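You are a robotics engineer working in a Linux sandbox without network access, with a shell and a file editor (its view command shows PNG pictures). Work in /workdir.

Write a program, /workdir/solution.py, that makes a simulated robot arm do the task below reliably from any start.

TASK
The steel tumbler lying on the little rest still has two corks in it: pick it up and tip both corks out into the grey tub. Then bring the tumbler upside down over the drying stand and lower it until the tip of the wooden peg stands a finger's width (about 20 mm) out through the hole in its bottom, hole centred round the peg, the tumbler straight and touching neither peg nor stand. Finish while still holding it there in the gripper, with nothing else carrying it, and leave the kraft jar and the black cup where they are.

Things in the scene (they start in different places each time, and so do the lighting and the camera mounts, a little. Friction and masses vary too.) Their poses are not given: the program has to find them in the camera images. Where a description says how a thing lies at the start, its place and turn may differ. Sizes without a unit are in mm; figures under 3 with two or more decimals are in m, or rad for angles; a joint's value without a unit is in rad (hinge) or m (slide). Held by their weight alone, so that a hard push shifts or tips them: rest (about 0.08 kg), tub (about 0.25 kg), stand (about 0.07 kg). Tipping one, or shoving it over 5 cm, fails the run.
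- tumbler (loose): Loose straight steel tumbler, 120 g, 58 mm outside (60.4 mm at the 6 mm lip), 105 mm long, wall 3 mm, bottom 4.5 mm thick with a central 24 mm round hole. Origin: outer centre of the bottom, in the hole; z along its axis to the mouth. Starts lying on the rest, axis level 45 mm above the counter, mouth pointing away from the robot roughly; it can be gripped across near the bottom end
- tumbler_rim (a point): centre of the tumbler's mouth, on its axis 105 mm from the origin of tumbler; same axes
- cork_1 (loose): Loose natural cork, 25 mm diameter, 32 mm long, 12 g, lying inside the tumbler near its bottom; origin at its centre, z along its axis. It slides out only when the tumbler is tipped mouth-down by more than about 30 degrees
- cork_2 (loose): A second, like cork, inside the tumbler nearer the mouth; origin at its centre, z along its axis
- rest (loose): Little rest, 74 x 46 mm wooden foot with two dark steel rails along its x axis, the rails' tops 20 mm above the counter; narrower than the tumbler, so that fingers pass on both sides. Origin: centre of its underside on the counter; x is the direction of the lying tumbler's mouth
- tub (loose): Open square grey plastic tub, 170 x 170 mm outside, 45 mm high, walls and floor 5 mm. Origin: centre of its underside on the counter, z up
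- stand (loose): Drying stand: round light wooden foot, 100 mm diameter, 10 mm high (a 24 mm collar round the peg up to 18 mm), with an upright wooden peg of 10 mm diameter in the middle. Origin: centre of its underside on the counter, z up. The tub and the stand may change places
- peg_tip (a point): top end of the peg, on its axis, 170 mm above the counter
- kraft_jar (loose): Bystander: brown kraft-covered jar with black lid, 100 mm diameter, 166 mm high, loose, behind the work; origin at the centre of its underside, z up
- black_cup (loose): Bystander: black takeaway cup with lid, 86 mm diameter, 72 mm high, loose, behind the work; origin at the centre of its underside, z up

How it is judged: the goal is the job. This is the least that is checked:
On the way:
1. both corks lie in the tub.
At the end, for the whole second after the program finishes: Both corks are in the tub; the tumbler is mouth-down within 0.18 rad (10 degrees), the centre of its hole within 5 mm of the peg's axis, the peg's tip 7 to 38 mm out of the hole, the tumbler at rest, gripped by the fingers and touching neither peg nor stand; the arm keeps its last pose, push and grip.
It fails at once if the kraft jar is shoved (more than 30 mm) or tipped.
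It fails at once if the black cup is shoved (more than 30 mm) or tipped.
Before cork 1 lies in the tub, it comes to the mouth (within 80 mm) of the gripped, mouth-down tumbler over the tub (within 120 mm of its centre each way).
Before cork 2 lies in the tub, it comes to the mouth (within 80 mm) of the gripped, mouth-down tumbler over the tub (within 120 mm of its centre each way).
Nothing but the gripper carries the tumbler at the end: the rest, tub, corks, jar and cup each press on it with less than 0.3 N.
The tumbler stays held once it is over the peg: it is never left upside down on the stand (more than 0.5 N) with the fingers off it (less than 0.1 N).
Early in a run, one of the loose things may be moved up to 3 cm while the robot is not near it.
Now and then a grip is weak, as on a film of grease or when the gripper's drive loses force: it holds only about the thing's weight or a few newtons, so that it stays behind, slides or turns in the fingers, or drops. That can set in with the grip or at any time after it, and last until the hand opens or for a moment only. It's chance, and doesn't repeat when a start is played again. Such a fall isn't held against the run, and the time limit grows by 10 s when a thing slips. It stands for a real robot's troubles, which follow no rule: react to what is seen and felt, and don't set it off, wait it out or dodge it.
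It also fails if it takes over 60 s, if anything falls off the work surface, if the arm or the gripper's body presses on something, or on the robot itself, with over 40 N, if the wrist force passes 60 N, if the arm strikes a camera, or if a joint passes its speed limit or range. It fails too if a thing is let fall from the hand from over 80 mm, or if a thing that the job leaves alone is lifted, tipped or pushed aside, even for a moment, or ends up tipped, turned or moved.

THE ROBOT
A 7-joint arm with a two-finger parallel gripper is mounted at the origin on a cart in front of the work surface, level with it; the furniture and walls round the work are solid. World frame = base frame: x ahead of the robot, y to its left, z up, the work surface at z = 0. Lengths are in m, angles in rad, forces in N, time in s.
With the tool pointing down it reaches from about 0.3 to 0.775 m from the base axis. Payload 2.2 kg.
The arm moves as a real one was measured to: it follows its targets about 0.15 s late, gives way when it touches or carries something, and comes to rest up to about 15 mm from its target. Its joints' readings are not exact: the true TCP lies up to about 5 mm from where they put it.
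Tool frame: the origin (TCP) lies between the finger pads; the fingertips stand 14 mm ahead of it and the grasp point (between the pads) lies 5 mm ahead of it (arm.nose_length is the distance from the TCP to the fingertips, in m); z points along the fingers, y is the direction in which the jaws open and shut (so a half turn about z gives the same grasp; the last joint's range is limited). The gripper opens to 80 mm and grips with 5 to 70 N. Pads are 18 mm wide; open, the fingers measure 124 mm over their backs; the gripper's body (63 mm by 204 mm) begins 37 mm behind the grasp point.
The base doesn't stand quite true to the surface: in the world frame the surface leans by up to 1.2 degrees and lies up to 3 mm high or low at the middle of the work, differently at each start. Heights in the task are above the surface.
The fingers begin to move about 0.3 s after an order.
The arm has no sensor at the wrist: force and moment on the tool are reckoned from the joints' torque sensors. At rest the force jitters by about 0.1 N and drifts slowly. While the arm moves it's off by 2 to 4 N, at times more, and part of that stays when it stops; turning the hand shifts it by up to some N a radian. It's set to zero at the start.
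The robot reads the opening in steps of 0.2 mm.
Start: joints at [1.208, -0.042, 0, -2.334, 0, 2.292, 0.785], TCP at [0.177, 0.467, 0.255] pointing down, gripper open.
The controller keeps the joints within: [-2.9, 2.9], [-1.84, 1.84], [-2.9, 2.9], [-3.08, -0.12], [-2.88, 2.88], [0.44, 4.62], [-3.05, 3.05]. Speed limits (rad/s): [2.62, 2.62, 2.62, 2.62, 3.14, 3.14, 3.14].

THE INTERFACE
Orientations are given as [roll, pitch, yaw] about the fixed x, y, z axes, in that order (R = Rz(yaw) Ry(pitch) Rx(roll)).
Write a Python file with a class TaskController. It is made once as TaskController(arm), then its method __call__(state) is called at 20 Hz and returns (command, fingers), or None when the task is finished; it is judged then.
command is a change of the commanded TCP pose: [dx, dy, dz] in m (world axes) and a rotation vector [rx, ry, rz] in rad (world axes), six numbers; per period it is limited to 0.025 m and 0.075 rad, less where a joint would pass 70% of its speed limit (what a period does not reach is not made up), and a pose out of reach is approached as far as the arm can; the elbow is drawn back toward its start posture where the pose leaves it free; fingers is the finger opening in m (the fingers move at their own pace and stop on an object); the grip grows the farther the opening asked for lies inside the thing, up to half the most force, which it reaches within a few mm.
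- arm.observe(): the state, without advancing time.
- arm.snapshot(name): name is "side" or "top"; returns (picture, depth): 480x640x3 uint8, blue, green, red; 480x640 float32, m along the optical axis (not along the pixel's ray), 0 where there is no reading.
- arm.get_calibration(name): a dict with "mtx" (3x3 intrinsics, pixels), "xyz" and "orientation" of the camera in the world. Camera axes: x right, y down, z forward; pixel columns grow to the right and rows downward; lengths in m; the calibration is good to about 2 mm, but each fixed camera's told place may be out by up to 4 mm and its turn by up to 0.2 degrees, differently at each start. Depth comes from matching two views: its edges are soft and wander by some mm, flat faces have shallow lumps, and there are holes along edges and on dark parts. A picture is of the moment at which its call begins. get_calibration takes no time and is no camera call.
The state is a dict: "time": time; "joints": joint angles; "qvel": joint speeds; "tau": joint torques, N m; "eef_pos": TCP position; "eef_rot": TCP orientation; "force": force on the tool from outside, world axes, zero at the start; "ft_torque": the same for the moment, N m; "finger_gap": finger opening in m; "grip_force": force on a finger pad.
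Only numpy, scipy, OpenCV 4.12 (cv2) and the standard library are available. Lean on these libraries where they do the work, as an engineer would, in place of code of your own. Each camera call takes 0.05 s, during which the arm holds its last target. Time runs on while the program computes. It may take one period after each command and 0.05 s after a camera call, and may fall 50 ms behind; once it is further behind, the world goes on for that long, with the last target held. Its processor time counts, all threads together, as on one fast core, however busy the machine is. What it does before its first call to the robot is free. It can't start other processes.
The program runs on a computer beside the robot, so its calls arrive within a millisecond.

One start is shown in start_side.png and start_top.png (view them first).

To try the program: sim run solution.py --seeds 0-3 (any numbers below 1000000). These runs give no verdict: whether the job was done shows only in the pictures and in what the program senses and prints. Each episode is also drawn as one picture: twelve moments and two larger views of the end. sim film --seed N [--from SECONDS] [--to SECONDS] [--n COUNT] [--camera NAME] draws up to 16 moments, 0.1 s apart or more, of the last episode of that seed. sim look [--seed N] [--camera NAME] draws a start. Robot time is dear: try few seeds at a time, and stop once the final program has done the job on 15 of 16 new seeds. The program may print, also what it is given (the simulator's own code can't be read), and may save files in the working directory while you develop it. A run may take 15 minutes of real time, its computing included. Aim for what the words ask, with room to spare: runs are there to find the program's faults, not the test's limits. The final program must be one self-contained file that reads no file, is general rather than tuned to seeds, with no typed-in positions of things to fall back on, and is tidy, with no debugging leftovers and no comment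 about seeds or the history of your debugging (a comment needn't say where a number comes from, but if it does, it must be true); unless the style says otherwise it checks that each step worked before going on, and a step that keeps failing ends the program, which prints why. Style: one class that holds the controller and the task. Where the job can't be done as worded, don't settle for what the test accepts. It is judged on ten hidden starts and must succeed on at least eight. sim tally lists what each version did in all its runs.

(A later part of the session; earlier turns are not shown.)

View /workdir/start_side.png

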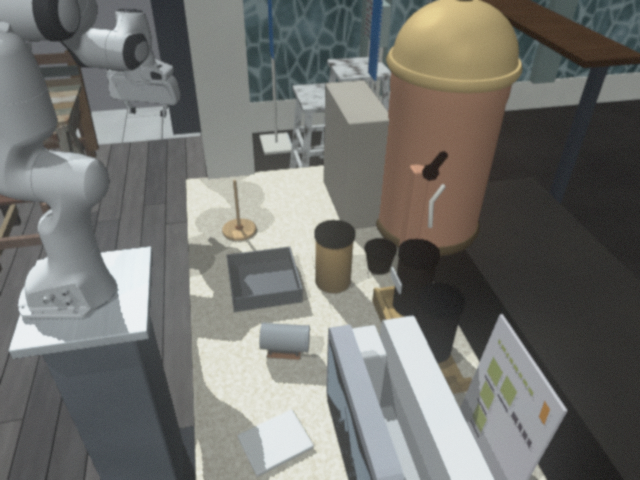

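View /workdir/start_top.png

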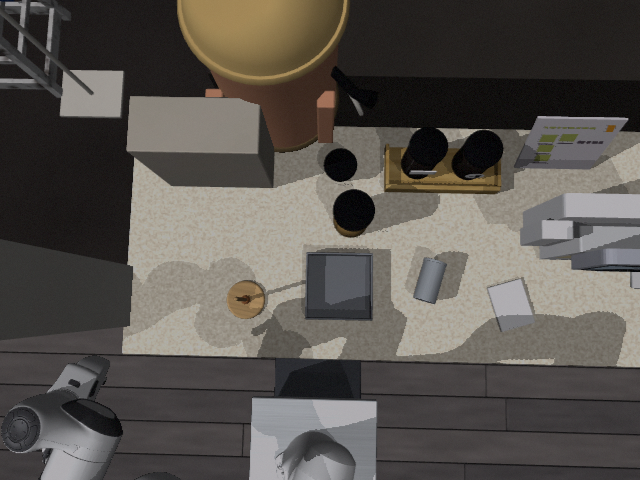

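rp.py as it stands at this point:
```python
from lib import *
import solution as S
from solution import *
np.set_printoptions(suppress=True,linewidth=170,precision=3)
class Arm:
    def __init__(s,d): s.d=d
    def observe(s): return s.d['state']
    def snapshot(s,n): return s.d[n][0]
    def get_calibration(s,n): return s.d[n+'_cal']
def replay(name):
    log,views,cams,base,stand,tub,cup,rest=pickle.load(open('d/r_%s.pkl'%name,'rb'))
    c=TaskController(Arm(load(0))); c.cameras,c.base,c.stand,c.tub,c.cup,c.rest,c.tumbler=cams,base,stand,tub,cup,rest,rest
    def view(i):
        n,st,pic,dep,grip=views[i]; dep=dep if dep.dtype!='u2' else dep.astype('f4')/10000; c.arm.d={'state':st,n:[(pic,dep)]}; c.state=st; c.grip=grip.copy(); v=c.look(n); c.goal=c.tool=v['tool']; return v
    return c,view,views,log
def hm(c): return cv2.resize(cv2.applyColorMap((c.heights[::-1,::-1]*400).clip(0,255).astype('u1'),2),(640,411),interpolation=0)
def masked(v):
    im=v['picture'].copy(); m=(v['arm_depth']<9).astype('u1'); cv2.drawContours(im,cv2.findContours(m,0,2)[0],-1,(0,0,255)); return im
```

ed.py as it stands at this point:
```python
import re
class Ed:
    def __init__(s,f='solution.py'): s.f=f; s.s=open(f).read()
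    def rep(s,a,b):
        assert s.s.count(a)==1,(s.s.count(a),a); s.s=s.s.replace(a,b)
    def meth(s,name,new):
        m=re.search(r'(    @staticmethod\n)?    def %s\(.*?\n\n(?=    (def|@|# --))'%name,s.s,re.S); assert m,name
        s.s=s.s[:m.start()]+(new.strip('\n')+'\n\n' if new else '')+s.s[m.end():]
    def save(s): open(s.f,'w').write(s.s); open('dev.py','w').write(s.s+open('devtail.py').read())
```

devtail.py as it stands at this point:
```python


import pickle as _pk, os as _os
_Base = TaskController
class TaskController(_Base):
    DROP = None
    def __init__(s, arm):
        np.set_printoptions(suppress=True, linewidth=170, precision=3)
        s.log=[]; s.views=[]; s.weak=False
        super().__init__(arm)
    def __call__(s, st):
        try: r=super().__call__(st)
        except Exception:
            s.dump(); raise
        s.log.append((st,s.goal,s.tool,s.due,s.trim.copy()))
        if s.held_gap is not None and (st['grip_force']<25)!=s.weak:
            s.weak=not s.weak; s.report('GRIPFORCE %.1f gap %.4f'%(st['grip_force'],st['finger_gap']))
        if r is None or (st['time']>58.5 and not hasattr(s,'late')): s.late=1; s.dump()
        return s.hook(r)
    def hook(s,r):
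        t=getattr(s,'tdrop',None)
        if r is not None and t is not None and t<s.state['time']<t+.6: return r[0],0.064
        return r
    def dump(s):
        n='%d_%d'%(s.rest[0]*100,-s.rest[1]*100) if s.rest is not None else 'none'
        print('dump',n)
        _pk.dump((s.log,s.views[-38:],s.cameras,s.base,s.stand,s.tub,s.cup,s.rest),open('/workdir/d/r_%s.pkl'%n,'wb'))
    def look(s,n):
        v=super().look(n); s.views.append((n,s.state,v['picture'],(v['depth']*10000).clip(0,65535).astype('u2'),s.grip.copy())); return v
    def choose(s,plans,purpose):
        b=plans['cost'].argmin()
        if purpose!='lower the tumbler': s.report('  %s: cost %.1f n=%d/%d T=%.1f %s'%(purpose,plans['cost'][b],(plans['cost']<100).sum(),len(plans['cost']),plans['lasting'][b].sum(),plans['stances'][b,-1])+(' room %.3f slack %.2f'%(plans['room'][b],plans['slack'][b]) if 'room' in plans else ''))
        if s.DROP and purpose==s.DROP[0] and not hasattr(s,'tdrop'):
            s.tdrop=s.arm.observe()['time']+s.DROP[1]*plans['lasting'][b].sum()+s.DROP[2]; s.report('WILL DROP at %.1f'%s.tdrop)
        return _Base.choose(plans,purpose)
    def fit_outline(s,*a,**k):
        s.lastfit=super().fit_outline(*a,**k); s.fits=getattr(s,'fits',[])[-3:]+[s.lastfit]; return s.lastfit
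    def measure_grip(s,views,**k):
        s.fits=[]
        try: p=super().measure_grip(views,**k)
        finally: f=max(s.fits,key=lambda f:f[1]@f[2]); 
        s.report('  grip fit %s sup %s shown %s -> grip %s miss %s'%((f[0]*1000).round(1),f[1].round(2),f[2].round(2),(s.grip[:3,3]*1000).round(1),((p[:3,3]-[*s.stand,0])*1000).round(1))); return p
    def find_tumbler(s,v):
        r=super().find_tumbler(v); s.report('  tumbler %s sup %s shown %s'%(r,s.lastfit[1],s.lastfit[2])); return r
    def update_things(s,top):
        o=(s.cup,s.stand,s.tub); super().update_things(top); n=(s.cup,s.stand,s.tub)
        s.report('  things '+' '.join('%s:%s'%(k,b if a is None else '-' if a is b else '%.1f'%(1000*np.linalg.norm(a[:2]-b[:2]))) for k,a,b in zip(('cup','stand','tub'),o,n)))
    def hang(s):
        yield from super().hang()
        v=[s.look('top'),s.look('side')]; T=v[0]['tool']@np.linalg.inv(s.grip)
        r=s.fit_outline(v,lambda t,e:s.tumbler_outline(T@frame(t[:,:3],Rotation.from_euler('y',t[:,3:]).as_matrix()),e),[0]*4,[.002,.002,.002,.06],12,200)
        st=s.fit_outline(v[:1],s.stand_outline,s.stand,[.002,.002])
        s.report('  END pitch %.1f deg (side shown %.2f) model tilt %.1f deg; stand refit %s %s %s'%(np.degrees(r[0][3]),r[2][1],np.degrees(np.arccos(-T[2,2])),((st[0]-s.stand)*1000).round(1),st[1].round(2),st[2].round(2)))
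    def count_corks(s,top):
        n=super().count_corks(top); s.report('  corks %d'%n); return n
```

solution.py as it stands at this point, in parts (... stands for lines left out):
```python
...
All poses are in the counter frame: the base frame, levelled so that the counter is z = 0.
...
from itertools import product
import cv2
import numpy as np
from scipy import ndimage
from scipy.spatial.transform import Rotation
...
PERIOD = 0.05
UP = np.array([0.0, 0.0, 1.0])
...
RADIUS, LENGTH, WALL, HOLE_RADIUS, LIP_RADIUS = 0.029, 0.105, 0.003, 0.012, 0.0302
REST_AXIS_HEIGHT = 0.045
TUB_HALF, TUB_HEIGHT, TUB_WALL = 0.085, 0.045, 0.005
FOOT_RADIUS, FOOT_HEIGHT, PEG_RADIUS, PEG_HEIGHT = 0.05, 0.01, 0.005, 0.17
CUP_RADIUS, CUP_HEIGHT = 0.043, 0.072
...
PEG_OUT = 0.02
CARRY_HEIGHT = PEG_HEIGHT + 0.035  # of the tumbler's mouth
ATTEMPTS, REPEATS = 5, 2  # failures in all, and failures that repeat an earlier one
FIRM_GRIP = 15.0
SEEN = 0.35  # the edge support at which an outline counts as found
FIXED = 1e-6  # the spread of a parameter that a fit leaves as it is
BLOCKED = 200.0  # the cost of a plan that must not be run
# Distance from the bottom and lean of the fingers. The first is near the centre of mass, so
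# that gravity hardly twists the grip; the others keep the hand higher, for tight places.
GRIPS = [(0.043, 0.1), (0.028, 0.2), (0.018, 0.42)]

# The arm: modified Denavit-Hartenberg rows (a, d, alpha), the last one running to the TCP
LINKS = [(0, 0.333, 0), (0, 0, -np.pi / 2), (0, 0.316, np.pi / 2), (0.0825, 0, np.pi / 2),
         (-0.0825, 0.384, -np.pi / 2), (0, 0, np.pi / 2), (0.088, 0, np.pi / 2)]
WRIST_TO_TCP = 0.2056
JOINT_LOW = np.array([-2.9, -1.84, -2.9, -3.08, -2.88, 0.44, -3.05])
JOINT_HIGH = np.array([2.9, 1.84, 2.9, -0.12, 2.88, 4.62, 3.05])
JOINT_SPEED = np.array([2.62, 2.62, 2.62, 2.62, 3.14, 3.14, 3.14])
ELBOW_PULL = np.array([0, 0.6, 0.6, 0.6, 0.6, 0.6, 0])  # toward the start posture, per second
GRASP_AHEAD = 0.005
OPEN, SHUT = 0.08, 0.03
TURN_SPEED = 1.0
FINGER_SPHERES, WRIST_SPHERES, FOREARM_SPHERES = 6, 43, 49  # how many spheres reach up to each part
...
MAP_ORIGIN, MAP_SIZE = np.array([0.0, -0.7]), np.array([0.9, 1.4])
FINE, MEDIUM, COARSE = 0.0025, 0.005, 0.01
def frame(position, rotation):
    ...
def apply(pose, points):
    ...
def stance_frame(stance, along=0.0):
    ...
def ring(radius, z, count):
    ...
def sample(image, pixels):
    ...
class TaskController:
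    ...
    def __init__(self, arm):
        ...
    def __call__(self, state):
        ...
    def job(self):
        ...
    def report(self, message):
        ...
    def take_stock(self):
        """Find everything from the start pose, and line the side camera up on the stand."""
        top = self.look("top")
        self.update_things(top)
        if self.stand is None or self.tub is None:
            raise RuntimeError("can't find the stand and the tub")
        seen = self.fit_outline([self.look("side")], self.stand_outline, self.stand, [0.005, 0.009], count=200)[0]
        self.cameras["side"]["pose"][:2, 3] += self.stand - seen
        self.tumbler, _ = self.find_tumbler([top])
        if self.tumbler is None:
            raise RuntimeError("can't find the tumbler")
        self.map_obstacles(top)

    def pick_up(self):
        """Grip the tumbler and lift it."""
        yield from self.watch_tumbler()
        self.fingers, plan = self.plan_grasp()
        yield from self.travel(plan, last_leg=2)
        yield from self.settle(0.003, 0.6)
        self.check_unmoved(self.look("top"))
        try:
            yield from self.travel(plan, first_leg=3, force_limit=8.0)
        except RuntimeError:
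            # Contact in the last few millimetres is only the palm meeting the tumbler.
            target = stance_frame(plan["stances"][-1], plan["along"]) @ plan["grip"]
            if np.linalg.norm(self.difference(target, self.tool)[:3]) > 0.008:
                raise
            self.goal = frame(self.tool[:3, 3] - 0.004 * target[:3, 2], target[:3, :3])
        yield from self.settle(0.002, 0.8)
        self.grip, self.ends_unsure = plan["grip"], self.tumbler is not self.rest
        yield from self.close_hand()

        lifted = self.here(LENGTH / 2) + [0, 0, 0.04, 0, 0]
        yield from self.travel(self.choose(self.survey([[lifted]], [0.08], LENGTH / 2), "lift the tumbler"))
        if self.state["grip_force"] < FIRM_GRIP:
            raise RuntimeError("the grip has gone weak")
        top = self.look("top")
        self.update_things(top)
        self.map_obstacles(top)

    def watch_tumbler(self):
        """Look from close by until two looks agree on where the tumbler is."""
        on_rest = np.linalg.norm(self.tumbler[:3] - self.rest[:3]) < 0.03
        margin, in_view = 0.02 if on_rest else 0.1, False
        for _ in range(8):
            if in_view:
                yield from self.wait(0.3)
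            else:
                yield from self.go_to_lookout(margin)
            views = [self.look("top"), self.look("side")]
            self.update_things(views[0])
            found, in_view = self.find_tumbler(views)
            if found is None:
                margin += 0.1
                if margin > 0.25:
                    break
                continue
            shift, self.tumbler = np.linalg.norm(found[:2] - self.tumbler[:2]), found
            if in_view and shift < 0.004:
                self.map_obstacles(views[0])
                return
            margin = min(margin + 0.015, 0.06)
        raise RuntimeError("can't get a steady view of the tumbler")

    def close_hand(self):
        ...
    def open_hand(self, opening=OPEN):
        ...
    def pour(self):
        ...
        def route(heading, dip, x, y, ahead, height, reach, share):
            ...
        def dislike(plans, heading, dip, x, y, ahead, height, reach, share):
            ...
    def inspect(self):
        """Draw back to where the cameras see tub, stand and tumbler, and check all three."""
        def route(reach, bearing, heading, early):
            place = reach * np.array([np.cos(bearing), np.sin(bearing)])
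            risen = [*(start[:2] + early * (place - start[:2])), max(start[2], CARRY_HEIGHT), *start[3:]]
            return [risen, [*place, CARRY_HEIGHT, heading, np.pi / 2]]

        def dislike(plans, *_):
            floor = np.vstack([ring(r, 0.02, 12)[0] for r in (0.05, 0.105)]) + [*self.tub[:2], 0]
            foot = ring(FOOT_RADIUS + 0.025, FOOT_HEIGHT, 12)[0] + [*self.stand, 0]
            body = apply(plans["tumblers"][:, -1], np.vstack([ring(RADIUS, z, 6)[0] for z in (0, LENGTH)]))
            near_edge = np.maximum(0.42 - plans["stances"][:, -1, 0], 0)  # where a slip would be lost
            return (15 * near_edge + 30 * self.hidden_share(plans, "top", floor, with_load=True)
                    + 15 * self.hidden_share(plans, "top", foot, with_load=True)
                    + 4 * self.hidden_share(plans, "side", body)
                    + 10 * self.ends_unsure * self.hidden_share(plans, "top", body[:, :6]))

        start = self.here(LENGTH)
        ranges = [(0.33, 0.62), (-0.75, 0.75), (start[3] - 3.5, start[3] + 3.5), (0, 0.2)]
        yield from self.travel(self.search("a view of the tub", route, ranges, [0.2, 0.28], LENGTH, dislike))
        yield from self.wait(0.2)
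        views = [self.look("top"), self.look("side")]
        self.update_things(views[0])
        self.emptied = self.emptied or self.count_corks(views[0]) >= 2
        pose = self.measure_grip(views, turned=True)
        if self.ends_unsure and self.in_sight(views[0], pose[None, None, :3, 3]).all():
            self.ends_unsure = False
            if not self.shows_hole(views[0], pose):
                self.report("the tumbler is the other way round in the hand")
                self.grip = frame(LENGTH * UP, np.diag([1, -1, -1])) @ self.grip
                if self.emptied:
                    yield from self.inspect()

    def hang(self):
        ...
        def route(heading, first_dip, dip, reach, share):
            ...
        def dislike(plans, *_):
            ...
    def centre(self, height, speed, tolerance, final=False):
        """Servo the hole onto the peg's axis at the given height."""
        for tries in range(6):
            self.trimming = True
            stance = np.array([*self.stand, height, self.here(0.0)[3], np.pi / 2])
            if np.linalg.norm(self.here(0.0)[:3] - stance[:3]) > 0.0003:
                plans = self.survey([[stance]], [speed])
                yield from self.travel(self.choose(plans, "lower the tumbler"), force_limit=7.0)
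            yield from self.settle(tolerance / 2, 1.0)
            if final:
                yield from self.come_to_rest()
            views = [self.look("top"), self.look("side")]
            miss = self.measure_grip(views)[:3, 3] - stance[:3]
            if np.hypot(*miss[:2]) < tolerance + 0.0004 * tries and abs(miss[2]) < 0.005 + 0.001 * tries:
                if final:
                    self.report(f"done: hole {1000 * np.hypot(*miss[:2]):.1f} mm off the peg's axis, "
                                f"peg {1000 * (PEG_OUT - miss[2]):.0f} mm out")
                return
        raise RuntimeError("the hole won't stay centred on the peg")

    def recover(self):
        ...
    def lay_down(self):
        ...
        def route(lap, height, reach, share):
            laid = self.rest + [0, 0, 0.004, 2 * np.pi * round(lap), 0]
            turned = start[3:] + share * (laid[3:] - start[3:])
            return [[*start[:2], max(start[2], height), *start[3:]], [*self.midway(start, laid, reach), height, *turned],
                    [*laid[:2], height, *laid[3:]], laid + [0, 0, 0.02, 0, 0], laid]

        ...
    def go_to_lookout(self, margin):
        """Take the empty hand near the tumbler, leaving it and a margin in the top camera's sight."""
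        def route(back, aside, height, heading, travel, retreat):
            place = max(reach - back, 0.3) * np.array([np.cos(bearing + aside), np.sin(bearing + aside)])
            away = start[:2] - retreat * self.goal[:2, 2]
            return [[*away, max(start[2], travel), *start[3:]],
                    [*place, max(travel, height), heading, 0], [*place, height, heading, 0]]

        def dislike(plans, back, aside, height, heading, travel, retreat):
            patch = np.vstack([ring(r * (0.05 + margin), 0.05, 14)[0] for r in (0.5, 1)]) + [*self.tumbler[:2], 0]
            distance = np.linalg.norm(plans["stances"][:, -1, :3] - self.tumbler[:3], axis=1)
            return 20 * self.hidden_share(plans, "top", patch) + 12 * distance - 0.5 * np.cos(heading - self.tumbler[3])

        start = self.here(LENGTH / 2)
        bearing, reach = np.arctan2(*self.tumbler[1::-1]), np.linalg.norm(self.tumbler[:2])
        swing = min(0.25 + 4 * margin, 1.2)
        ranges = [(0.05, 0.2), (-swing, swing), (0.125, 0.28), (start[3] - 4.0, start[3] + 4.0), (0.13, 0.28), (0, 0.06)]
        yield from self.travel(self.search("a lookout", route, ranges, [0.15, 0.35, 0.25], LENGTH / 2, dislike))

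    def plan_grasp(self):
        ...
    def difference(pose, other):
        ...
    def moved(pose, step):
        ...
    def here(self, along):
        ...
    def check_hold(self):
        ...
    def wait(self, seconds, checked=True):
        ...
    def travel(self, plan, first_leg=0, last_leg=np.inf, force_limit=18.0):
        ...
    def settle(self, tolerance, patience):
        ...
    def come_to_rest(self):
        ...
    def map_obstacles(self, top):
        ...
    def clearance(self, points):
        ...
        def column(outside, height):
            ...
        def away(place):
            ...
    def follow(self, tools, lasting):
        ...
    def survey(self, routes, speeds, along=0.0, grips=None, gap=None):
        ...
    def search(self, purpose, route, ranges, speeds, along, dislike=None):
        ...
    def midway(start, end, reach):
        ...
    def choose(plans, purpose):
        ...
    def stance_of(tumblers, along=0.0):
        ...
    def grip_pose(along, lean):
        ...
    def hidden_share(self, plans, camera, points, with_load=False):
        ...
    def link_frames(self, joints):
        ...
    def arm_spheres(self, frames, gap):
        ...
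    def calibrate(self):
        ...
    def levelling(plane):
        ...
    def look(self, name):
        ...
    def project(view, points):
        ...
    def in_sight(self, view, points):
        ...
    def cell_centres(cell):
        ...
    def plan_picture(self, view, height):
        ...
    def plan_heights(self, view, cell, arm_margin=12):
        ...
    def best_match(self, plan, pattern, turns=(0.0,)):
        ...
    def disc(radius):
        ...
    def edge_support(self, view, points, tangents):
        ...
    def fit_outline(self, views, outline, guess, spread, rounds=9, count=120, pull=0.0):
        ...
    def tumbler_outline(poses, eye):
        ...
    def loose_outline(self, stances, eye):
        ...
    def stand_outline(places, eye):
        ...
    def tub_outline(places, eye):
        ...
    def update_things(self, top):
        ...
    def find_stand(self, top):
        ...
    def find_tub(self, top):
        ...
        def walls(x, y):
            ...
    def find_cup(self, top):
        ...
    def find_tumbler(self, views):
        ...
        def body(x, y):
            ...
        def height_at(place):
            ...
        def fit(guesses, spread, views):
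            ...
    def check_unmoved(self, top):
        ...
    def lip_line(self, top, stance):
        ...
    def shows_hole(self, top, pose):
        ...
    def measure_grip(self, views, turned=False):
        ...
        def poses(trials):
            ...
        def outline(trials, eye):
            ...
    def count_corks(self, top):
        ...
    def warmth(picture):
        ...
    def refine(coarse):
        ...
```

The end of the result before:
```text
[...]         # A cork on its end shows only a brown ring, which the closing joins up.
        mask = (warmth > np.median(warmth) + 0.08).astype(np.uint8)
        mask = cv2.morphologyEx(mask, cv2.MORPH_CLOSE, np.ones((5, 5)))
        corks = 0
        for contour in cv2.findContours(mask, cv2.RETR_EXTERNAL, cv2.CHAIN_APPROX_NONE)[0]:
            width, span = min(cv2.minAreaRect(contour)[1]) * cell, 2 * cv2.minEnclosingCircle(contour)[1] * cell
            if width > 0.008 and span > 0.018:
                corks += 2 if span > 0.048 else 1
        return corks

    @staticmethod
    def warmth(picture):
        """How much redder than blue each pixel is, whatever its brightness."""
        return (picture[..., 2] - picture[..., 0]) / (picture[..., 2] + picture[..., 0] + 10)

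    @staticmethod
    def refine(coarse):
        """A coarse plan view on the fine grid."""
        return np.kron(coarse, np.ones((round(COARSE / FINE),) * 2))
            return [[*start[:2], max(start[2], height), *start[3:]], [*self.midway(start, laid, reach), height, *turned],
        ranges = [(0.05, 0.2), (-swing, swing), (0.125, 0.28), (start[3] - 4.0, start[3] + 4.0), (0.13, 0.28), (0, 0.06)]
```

```bash
cd /workdir; python3 - <<'E'
from ed import *
e=Ed()
e.rep("# The arm: modified Denavit-Hartenberg rows (a, d, alpha), the last one running to the TCP","# The arm: modified Denavit-Hartenberg rows (a, d, alpha), and its limits")
e.rep('''        top = self.look("top")
        self.update_things(top)
        if self.stand is None''','''        top, side = self.look("top"), self.look("side")
        self.update_things(top)
        if self.stand is None''')
e.rep('''        seen = self.fit_outline([self.look("side")], self.stand_outline, self.stand, [0.005, 0.009], count=200)[0]
        self.cameras["side"]["pose"][:2, 3] += self.stand - seen
''','''        seen, support, shown = self.fit_outline([side], self.stand_outline, self.stand, [0.005, 0.009], count=200)
        if support[0] > SEEN and shown[0] > 0.55:
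            self.cameras["side"]["pose"][:2, 3] += self.stand - seen
''')
e.meth('measure_grip','''
    def measure_grip(self, views):
        """Fit the held, mouth-down tumbler to both views and update the grip.

        Returns the tumbler's pose, and whether the top camera saw it clearly there.
        """
        def poses(trials):
            swing = Rotation.from_euler("y", trials[:, 3:]).as_matrix()
            return expected @ frame(trials[:, :3] + pivot - swing @ pivot, swing)

        def outline(trials, eye):
            return self.tumbler_outline(poses(trials), eye)

        expected = views[0]["tool"] @ np.linalg.inv(self.grip)
        pivot = self.grip[2, 3] * UP
        # Only a full side view tells whether it has turned between the pads.
        side_on = self.in_sight(views[1], outline(np.zeros((1, 4)), views[1]["pose"][:3, 3])[0]).mean() > 0.85
        spread = [0.004, 0.004, 0.005, 0.07 if side_on else FIXED]
        fits = [self.fit_outline(views, outline, [0, 0, slide, 0], spread, 11, 160, pull=0.5)
                for slide in np.arange(0, pivot[2], 0.012)]
        fit, support, shown = max(fits, key=lambda one: one[1] @ one[2] - 0.02 * (abs(one[0][2]) > 0.012))
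        pose = poses(fit[None])[0]
        if abs(fit[3]) < 0.05:  # too slight to tell from noise
            pose[:3, :3] = expected[:3, :3]
        clear = support[0] > 0.3 and shown[0] > 0.5
        if clear or side_on:
            self.grip = np.linalg.inv(pose) @ views[0]["tool"]
        if self.grip[2, 3] < 0.006:
            raise RuntimeError("the tumbler has slid to the very edge of the pads")
        return pose, clear
''')
e.rep('''        pose = self.measure_grip(views, turned=True)
        if self.ends_unsure and self.in_sight(views[0], pose[None, None, :3, 3]).all():''','''        pose, clear = self.measure_grip(views)
        if self.ends_unsure and clear:''')
e.rep('''            views = [self.look("top"), self.look("side")]
            miss = self.measure_grip(views)[:3, 3] - stance[:3]
            if np.hypot(*miss[:2]) < tolerance + 0.0004 * tries and abs(miss[2]) < 0.005 + 0.001 * tries:
''','''            pose, clear = self.measure_grip([self.look("top"), self.look("side")])
            if not clear:
                raise RuntimeError("the top camera doesn't show the tumbler's bottom where it should be")
            miss, tilt = pose[:3, 3] - stance[:3], np.arccos(min(-pose[2, 2], 1.0))
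            centred = np.hypot(*miss[:2]) < tolerance + 0.0004 * tries
            if centred and abs(miss[2]) < max(tolerance, 0.005 + 0.001 * tries) and tilt < 0.06:
''')
e.rep('''                    self.report(f"done: hole {1000 * np.hypot(*miss[:2]):.1f} mm off the peg's axis, "
                                f"peg {1000 * (PEG_OUT - miss[2]):.0f} mm out")''','''                    self.report(f"done: hole {1000 * np.hypot(*miss[:2]):.1f} mm off the peg's axis, "
                                f"peg {1000 * (PEG_OUT - miss[2]):.0f} mm out, tilt {np.degrees(tilt):.1f} degrees")''')
e.rep("force_limit=7.0","force_limit=8.0")
e.rep('''            return [[*start[:2], max(start[2], height), *start[3:]], [*self.midway(start, laid, reach), height, *turned],
''','''            return [[*start[:2], max(start[2], height), *start[3:]],
                    [*self.midway(start, laid, reach), height, *turned],
''')
e.rep("(0.125, 0.28), (start[3] - 4.0, start[3] + 4.0), (0.13, 0.28), (0, 0.06)]","(0.125, 0.28), (start[3] - 4.0, start[3] + 4.0),\n                  (0.13, 0.28), (0, 0.06)]")
e.rep('''            self.cameras["side"]["pose"][:2, 3] += self.stand - seen
        self.tumbler, _''','''            self.cameras["side"]["pose"][:2, 3] += self.stand - seen
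        self.tumbler, _''')
e.save()
d=Ed('devtail.py'); d.rep("((p[:3,3]-[*s.stand,0])","((p[0][:3,3]-[*s.stand,0])"); open('devtail.py','w').write(d.s); Ed().save()
E
cat > t11.py <<'E'
from rp import *
for name in ('56_21','59_18','44_27','53_10','49_26','53_36','53_22','45_34'):
    c,view,views,log=replay(name); out=[]
    for i,w in enumerate(views):
        if w[0]=='side' and abs(w[1]['finger_gap']-.06)<.004:
            v=view(i-1); s=view(i); g=c.grip.copy(); f=c.fit_outline; L=[]
            c.fit_outline=lambda *a,**k:(L.append(f(*a,**k)),L[-1])[1]
            T,ok=c.measure_grip([v,s]); del c.fit_outline
            out.append('%d/%.0f%s'%(c.grip[2,3]*1000,L[0][0][3]*1000,'' if ok else '!'))
    F=np.array([l[0]['force'] for l in log if l[0]['time']>log[-1][0]['time']-8])
    print(name,*out,'force span',np.ptp(F,axis=0).round(1))
E
python3 t11.py; sed -n 312,400p solution.py
```

```text
56_21 30/-5 28/-10 28/-17 28/-15 28/-16 force span [2.7 3.4 3.4]
59_18 46/1 40/0 45/-0 42/0 42/0 42/0 42/-0 force span [3.4 2.4 3.6]
44_27 46/21 43/0 43/-0 44/-0 43/0 44/0 force span [2.7 2.9 3.1]
53_10 35/-2 35/-16 38/-15 39/-9 40/-9 force span [4.1 2.5 3.6]
49_26 45/-72 44/57 45/53 45/61 force span [3.  3.  3.7]
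53_36 16/47 15/49 23/-0 18/-0 18/0 18/-0 force span [2.4 2.9 2.7]
53_22 48/24 47/-0 47/-0 46/0 48/0 force span [3.1 2.3 2.7]
45_34 49/-33 48/-18 51/-18 22/0 22/-10 22/-8 force span [3.4 3.  4.5]
        self.update_things(views[0])
        self.emptied = self.emptied or self.count_corks(views[0]) >= 2
        pose, clear = self.measure_grip(views)
        if self.ends_unsure and clear:
            self.ends_unsure = False
            if not self.shows_hole(views[0], pose):
                self.report("the tumbler is the other way round in the hand")
                self.grip = frame(LENGTH * UP, np.diag([1, -1, -1])) @ self.grip
                if self.emptied:
                    yield from self.inspect()

    def hang(self):
        """Bring the tumbler over the peg and lower it, centring the hole by camera on the way."""
        def route(heading, first_dip, dip, reach, share):
            return [[*start[:2], max(start[2], hover), start[3], min(first_dip, np.pi / 2)],
                    [*self.midway(start, self.stand, reach), hover, start[3] + share * (heading - start[3]), dip],
                    [*self.stand, hover, heading, np.pi / 2], [*self.stand, final, heading, np.pi / 2]]

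        def dislike(plans, *_):
            bottom = ring(RADIUS + 0.004, final, 12)[0] + [*self.stand, 0]
            return 15 * self.hidden_share(plans, "top", bottom) + 5 * self.hidden_share(plans, "side", bottom)

        start, hover, final = self.here(0.0), CARRY_HEIGHT + LENGTH, PEG_HEIGHT - PEG_OUT
        ranges = [(start[3] - 5.0, start[3] + 5.0), (0.4, 2.5), (0.4, np.pi / 2), (0.4, 0.58), (0.2, 0.9)]
        plan = self.search("the peg", route, ranges, [0.2, 0.28, 0.28, 0.1], 0.0, dislike)
        yield from self.travel(plan, last_leg=2)
        yield from self.centre(hover, 0.1, 0.01)
        yield from self.centre(PEG_HEIGHT + 0.02, 0.08, 0.002)
        yield from self.centre(final, 0.03, 0.0012, final=True)

    def centre(self, height, speed, tolerance, final=False):
        """Servo the hole onto the peg's axis at the given height."""
        for tries in range(6):
            self.trimming = True
            stance = np.array([*self.stand, height, self.here(0.0)[3], np.pi / 2])
            if np.linalg.norm(self.here(0.0)[:3] - stance[:3]) > 0.0003:
                plans = self.survey([[stance]], [speed])
                yield from self.travel(self.choose(plans, "lower the tumbler"), force_limit=8.0)
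            yield from self.settle(tolerance / 2, 1.0)
            if final:
                yield from self.come_to_rest()
            pose, clear = self.measure_grip([self.look("top"), self.look("side")])
            if not clear:
                raise RuntimeError("the top camera doesn't show the tumbler's bottom where it should be")
            miss, tilt = pose[:3, 3] - stance[:3], np.arccos(min(-pose[2, 2], 1.0))
            centred = np.hypot(*miss[:2]) < tolerance + 0.0004 * tries
            if centred and abs(miss[2]) < max(tolerance, 0.005 + 0.001 * tries) and tilt < 0.06:
                if final:
                    self.report(f"done: hole {1000 * np.hypot(*miss[:2]):.1f} mm off the peg's axis, "
                                f"peg {1000 * (PEG_OUT - miss[2]):.0f} mm out, tilt {np.degrees(tilt):.1f} degrees")
                return
        raise RuntimeError("the hole won't stay centred on the peg")

    def recover(self):
        """Stop pushing, lay the tumbler back on its rest if it is still held, and let go."""
        self.goal, self.trim, self.trimming = self.tool, np.zeros(6), False
        yield from self.wait(0.4, checked=False)
        self.goal, self.trim, self.trimming = self.tool, self.difference(self.sent, self.tool), True
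        if self.held_gap is not None and self.state["finger_gap"] > self.held_gap - 0.004:
            yield from self.lay_down()
        if self.fingers == SHUT:
            self.tumbler = self.here(LENGTH / 2)
            yield from self.open_hand()

    def lay_down(self):
        """Bring the held tumbler back to where it lay on its rest."""
        def route(lap, height, reach, share):
            laid = self.rest + [0, 0, 0.004, 2 * np.pi * round(lap), 0]
            turned = start[3:] + share * (laid[3:] - start[3:])
            return [[*start[:2], max(start[2], height), *start[3:]],
                    [*self.midway(start, laid, reach), height, *turned],
                    [*laid[:2], height, *laid[3:]], laid + [0, 0, 0.02, 0, 0], laid]

        self.grip[1, 3] = 0.0  # the fingers centre it, whatever the cameras say
        start = self.here(LENGTH / 2)
        ranges = [(-1.2, 1.2), (0.08, 0.3), (0.36, 0.62), (0.2, 0.9)]
        yield from self.travel(self.search("the rest", route, ranges, [0.15, 0.28, 0.28, 0.2, 0.05], LENGTH / 2))
        yield from self.settle(0.002, 0.6)

    def go_to_lookout(self, margin):
        """Take the empty hand near the tumbler, leaving it and a margin in the top camera's sight."""
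        def route(back, aside, height, heading, travel, retreat):
            place = max(reach - back, 0.3) * np.array([np.cos(bearing + aside), np.sin(bearing + aside)])
            away = start[:2] - retreat * self.goal[:2, 2]
            return [[*away, max(start[2], travel), *start[3:]],
                    [*place, max(travel, height), heading, 0], [*place, height, heading, 0]]

        def dislike(plans, back, aside, height, heading, travel, retreat):
            patch = np.vstack([ring(r * (0.05 + margin), 0.05, 14)[0] for r in (0.5, 1)]) + [*self.tumbler[:2], 0]
```

```bash
cd /workdir; python3 - <<'E'
from ed import *
e=Ed()
e.rep("def measure_grip(self, views):","def measure_grip(self, views, least_turn=0.05):")
e.rep("if abs(fit[3]) < 0.05:","if abs(fit[3]) < least_turn:")
e.rep("        pose, clear = self.measure_grip(views)\n","        pose, clear = self.measure_grip(views, least_turn=0.1)  # the cameras agree less away from the stand\n")
e.rep('''        if self.fingers == SHUT:
            self.tumbler = self.here(LENGTH / 2)
''','''        if self.fingers == SHUT:
            self.tumbler = self.here(LENGTH / 2)  # where to start looking for it
''')
e.save()
E
rm d/r_*; sim run dev.py --seeds 100-105 | grep -v "lookout\|lift the\|peaks (x\|drawn" | cut -c1-150
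```

```text
seed 100: ran (34.98 s, 4.78 s of it while the program computed)
  peaks (forces smoothed over 0.04 s; joint_speed as a share of its limit): {'wrist_N': 3.08, 'joint_speed': 0.39}
  printed:
    0.1 s:   things cup:[ 0.709 -0.091] stand:[ 0.544 -0.074] tub:[0.51  0.311 0.005]
    0.1 s:   tumbler (array([ 0.543, -0.249,  0.045, -0.568,  0.   ]), np.True_) sup [0.578] shown [1.]
    4.3 s:   things cup:2.5 stand:20.3 tub:0.0
    4.3 s:   tumbler (array([ 0.543, -0.249,  0.045, -0.568,  0.   ]), np.True_) sup [0.586] shown [1.]
    4.3 s:   grip the tumbler: cost 0.4 n=12/18 T=1.5 [ 0.543 -0.249  0.045 -0.568  0.   ]
    10.3 s:   things cup:0.0 stand:0.2 tub:0.1
    10.3 s:   pour: cost 4.5 n=36/108 T=5.7 [ 0.49   0.305  0.095 -1.088  1.5  ]
    18.5 s:   a view of the tub: cost 1.1 n=48/60 T=2.5 [ 0.484 -0.202  0.205 -3.072  1.571]
    22.1 s:   things cup:0.0 stand:0.2 tub:0.1
    22.1 s:   corks 2
    22.1 s:   grip fit [-4.8  2.2 -3.4  1.4] sup [0.5  0.56] shown [0.94 0.9 ] -> grip [-2.1 -2.2 45.7] miss [ -48.2 -135.3  315.3]
    22.1 s:   the peg: cost 1.5 n=47/60 T=2.1 [ 0.525 -0.066  0.15  -2.788  1.571]
    25.0 s:   grip fit [-1.6  0.2 -2.1  0. ] sup [0.46 0.56] shown [0.94 0.84] -> grip [-0.4 -2.4 47.8] miss [  0.2  -0.9 311.5]
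    28.6 s:   grip fit [ 0.6  0.4 -0.1  0. ] sup [0.47 0.53] shown [0.96 0.85] -> grip [-1.  -2.8 47.9] miss [  1.   -0.8 190.1]
    33.1 s:   grip fit [ 0.4  0.1  0.8 -0. ] sup [0.46 0.37] shown [0.95 0.85] -> grip [-1.4 -2.9 47.1] miss [ -0.    0.1 149.8]
    33.1 s: done: hole 0.1 mm off the peg's axis, peg 20 mm out, tilt 0.0 degrees
    33.1 s:   END pitch -0.5 deg (side shown 0.85) model tilt 0.1 deg; stand refit [ 1.  -0.6] [0.41] [0.61]
    dump 54_24
seed 101: ran (32.33 s, 4.13 s of it while the program computed)
  peaks (forces smoothed over 0.04 s; joint_speed as a share of its limit): {'wrist_N': 3.25, 'joint_speed': 0.49}
  printed:
    0.1 s:   things cup:[ 0.786 -0.099] stand:[ 0.538 -0.034] tub:[ 0.444  0.153 -0.041]
    0.1 s:   tumbler (array([ 0.552, -0.187,  0.045,  0.353, -0.   ]), np.True_) sup [0.604] shown [1.]
    4.1 s:   things cup:2.5 stand:0.0 tub:28.5
    4.1 s:   tumbler (array([ 0.552, -0.187,  0.045,  0.353, -0.   ]), np.True_) sup [0.608] shown [1.]
    4.1 s:   grip the tumbler: cost 0.5 n=9/18 T=1.6 [ 0.552 -0.187  0.045  0.353 -0.   ]
    10.3 s:   things cup:2.5 stand:0.2 tub:4.6
    10.3 s:   pour: cost 2.9 n=47/60 T=5.1 [0.43  0.137 0.095 1.976 1.5  ]
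    17.5 s:   a view of the tub: cost 0.6 n=43/60 T=1.0 [0.465 0.25  0.205 2.421 1.571]
    19.6 s:   things cup:2.5 stand:0.3 tub:4.6
    19.6 s:   corks 2
    19.6 s:   grip fit [-2.3  2.3 -0.3 -7.9] sup [0.59 0.33] shown [0.97 0.97] -> grip [-5.  -2.3 42.6] miss [-72.9 283.6 309. ]
    19.6 s:   the peg: cost 1.2 n=44/60 T=2.7 [ 0.538 -0.034  0.15   2.174  1.571]
    22.9 s:   grip fit [-1.1 -0.4 -1.5 -8.1] sup [0.56 0.44] shown [0.94 0.97] -> grip [-4.2 -1.9 44.1] miss [  3.2   1.3 311. ]
    26.4 s:   grip fit [ 0.2  0.4 -0.9  0.5] sup [0.55 0.4 ] shown [0.95 0.97] -> grip [-4.4 -2.3 45. ] miss [  0.4  -0.1 190.2]
    30.4 s:   grip fit [ -0.7   0.3  -1.4 -20.8] sup [0.53 0.41] shown [0.94 0.97] -> grip [-4.6 -2.6 46.3] miss [  0.3  -0.3 151.2]
    30.4 s: done: hole 0.5 mm off the peg's axis, peg 19 mm out, tilt 0.0 degrees
    30.4 s:   END pitch -1.5 deg (side shown 0.97) model tilt 0.0 deg; stand refit [ 1.1 -0.4] [0.51] [0.64]
    dump 55_18
seed 102: ran (35.34 s, 4.44 s of it while the program computed)
  peaks (forces smoothed over 0.04 s; joint_speed as a share of its limit): {'wrist_N': 3.59, 'joint_speed': 0.54}
  printed:
    0.1 s:   things cup:[ 0.739 -0.086] stand:[ 0.627 -0.063] tub:[0.524 0.313 0.076]
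    0.1 s:   tumbler (array([ 0.547, -0.25 ,  0.045, -0.126,  0.   ]), np.True_) sup [0.54] shown [1.]
    4.3 s:   things cup:0.0 stand:0.0 tub:22.7
    4.3 s:   tumbler (array([ 0.544, -0.25 ,  0.045, -0.137, -0.   ]), np.True_) sup [0.544] shown [1.]
    4.3 s:   grip the tumbler: cost 0.4 n=12/18 T=1.4 [ 0.544 -0.25   0.045 -0.137 -0.   ]
    10.3 s:   things cup:0.0 stand:0.0 tub:0.1
    10.3 s:   pour: cost 2.6 n=57/108 T=6.2 [0.515 0.31  0.095 2.885 1.328]
    18.8 s:   a view of the tub: cost 0.6 n=48/60 T=2.0 [ 0.419 -0.133  0.205  1.665  1.571]
    21.9 s:   things cup:0.0 stand:0.0 tub:0.6
    21.9 s:   corks 2
    21.9 s:   grip fit [ -9.3  -1.9  -4.3 -27.6] sup [0.57 0.33] shown [0.93 0.96] -> grip [ 1.2  1.9 46.5] miss [-208.8  -55.8  313.5]
    21.9 s:   the peg: cost 2.5 n=38/60 T=2.8 [ 0.627 -0.063  0.15   2.635  1.571]
    25.9 s:   grip fit [ 4.5 -3.6 -0.1  1.2] sup [0.62 0.39] shown [0.93 0.98] -> grip [-3.2  5.5 46.6] miss [  0.9   0.8 311.5]
    29.4 s:   grip fit [-0.3  1.  -0.3 -1.6] sup [0.6  0.42] shown [0.94 0.97] -> grip [-3.   4.5 47. ] miss [ -0.8  -0.  191.3]
    33.4 s:   grip fit [ -1.1   0.4  -1.  -19.4] sup [0.56 0.36] shown [0.93 0.97] -> grip [-2.8  4.1 47.9] miss [ -0.3  -0.2 151. ]
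    33.4 s: done: hole 0.4 mm off the peg's axis, peg 19 mm out, tilt 0.2 degrees
    33.4 s:   END pitch -1.2 deg (side shown 0.97) model tilt 0.2 deg; stand refit [-0.2  0.1] [0.42] [0.39]
    dump 54_24
seed 103: ran (36.9 s, 5.25 s of it while the program computed)
  peaks (forces smoothed over 0.04 s; joint_speed as a share of its limit): {'wrist_N': 3.14, 'joint_speed': 0.53}
  printed:
    0.1 s:   things cup:[ 0.596 -0.074] stand:[ 0.427 -0.071] tub:[0.509 0.339 0.042]
    0.1 s:   tumbler (array([ 0.538, -0.338,  0.045,  0.523,  0.   ]), np.True_) sup [0.624] shown [1.]
    4.7 s:   things cup:2.5 stand:26.4 tub:0.0
    4.7 s:   tumbler (array([ 0.538, -0.338,  0.045,  0.523,  0.   ]), np.True_) sup [0.639] shown [1.]
    4.7 s:   grip the tumbler: cost 2.9 n=11/18 T=1.3 [ 0.538 -0.338  0.045  0.523  0.   ]
    10.5 s:   things cup:0.0 stand:0.1 tub:0.0
    10.5 s:   pour: cost 7.4 n=33/108 T=5.5 [0.507 0.33  0.095 2.81  1.271]
    19.0 s:   a view of the tub: cost 1.5 n=44/60 T=2.7 [ 0.478 -0.28   0.205  2.255  1.571]
    22.8 s:   things cup:0.0 stand:0.1 tub:0.1
    22.8 s:   corks 2
    22.8 s:   grip fit [ -8.2  -5.5  -8.  -16.6] sup [0.6  0.45] shown [0.92 0.97] -> grip [ 0.5  5.5 50.3] miss [  36.8 -213.   320.6]
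    22.8 s:   the peg: cost 2.2 n=47/60 T=2.4 [ 0.443 -0.05   0.15   2.068  1.571]
    25.9 s:   grip fit [ -1.    3.6  -0.3 -15.7] sup [0.57 0.44] shown [0.98 0.98] -> grip [ 0.8  1.9 50.6] miss [ -0.3  -4.  310.7]
    29.5 s:   grip fit [-0.1  0.3 -1.1  3.2] sup [0.63 0.43] shown [0.98 0.97] -> grip [ 1.   1.6 51.6] miss [  0.5   0.4 190. ]
    34.9 s:   grip fit [ 0.7  0.1 -0.1 18.7] sup [0.62 0.42] shown [1.   0.97] -> grip [ 1.3  1.5 51.7] miss [ -0.3   0.2 150.1]
    34.9 s: done: hole 0.4 mm off the peg's axis, peg 20 mm out, tilt 0.0 degrees
    34.9 s:   END pitch -1.2 deg (side shown 0.97) model tilt 0.0 deg; stand refit [ 0.5 -0. ] [0.72] [0.62]
    dump 53_33
seed 104: ran (35.08 s, 4.18 s of it while the program computed)
  peaks (forces smoothed over 0.04 s; joint_speed as a share of its limit): {'wrist_N': 2.79, 'joint_speed': 0.53}
  printed:
    0.1 s:   things cup:[ 0.736 -0.091] stand:[0.511 0.254] tub:[0.426 0.013 0.02 ]
    0.1 s:   tumbler (array([ 0.476, -0.268,  0.045, -0.558,  0.   ]), np.True_) sup [0.608] shown [1.]
    4.2 s:   things cup:0.0 stand:21.9 tub:0.1
    4.2 s:   tumbler (array([ 0.476, -0.268,  0.045, -0.558,  0.   ]), np.True_) sup [0.611] shown [1.]
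    4.2 s:   grip the tumbler: cost 0.4 n=12/18 T=1.4 [ 0.476 -0.268  0.045 -0.558  0.   ]
    10.9 s:   things cup:0.0 stand:0.0 tub:0.8
    10.9 s:   pour: cost 2.3 n=51/60 T=4.2 [ 0.406  0.028  0.095 -1.193  1.39 ]
    17.1 s:   a view of the tub: cost 0.7 n=45/60 T=2.5 [ 0.421 -0.393  0.205 -3.095  1.571]
    20.7 s:   things cup:0.0 stand:0.0 tub:0.8
    20.7 s:   corks 2
    20.7 s:   grip fit [-5.7 -2.  -1.7 -3.9] sup [0.53 0.44] shown [0.97 0.95] -> grip [-1.4  2.  44. ] miss [ -87.2 -622.8  312.3]
    20.7 s:   the peg: cost 2.4 n=37/60 T=3.9 [ 0.504  0.234  0.15  -2.371  1.571]
    25.3 s:   grip fit [-1.  -0.6  4.7  0. ] sup [0.51 0.21] shown [0.92 0.78] -> grip [-0.4  2.6 39.3] miss [  0.7   0.7 303. ]
    28.7 s:   grip fit [ 0.1 -0.4 -0.  -0. ] sup [0.5  0.39] shown [0.92 0.77] -> grip [-0.5  3.  39.3] miss [  1.2   0.4 188.6]
    33.2 s:   grip fit [-0.5 -0.3 -1.  -0. ] sup [0.48 0.4 ] shown [0.92 0.78] -> grip [ 0.1  3.3 40.3] miss [ -1.1  -0.4 151.1]
    33.2 s: done: hole 1.2 mm off the peg's axis, peg 19 mm out, tilt 0.0 degrees
    33.2 s:   END pitch -6.7 deg (side shown 0.78) model tilt 0.0 deg; stand refit [1.5 3.5] [0.46] [0.32]
    dump 47_26
seed 105: ran (34.33 s, 4.17 s of it while the program computed)
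  peaks (forces smoothed over 0.04 s; joint_speed as a share of its limit): {'wrist_N': 2.92, 'joint_speed': 0.52}
  printed:
    0.1 s:   things cup:[ 0.709 -0.069] stand:[0.579 0.174] tub:[ 0.452 -0.024  0.084]
    0.1 s:   tumbler (array([ 0.564, -0.269,  0.045, -0.267,  0.   ]), np.True_) sup [0.7] shown [1.]
    4.4 s:   things cup:0.0 stand:16.6 tub:0.6
    4.4 s:   tumbler (array([ 0.564, -0.269,  0.045, -0.264, -0.   ]), np.True_) sup [0.703] shown [1.]
    4.4 s:   grip the tumbler: cost 0.4 n=11/18 T=1.5 [ 0.564 -0.269  0.045 -0.264 -0.   ]
    10.5 s:   things cup:0.0 stand:0.0 tub:0.4
    10.5 s:   pour: cost 2.4 n=49/60 T=4.1 [ 0.441 -0.018  0.095 -0.847  1.419]
    16.6 s:   a view of the tub: cost 0.9 n=40/60 T=2.9 [ 0.427 -0.398  0.205 -3.101  1.571]
    20.6 s:   things cup:0.0 stand:0.0 tub:0.3
    20.6 s:   corks 2
    20.6 s:   grip fit [-0.1 -9.9 -0.5  2.6] sup [0.52 0.54] shown [0.98 0.98] -> grip [-6.7  9.9 42.8] miss [-149.5 -543.6  310.8]
    20.6 s:   the peg: cost 2.1 n=41/60 T=3.6 [ 0.575  0.158  0.15  -2.39   1.571]
    24.9 s:   grip fit [2.9 7.2 1.8 0. ] sup [0.55 0.48] shown [0.93 0.79] -> grip [-9.6  2.8 41. ] miss [  9.7  -2.  306.5]
    28.4 s:   grip fit [-1.2 -0.7 -1.5 -0. ] sup [0.5 0.5] shown [0.94 0.8 ] -> grip [-8.5  3.5 42.5] miss [ -0.3  -0.7 190.8]
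    32.4 s:   grip fit [ 0.2 -0.1  0.9 -0. ] sup [0.49 0.37] shown [0.93 0.79] -> grip [-8.6  3.5 41.7] miss [ -0.1   0.2 149.1]
    32.4 s: done: hole 0.2 mm off the peg's axis, peg 21 mm out, tilt 0.2 degrees
    32.4 s:   END pitch -4.0 deg (side shown 0.78) model tilt 0.2 deg; stand refit [1.1 1.4] [0.51] [0.55]
    dump 56_26
6 run
```

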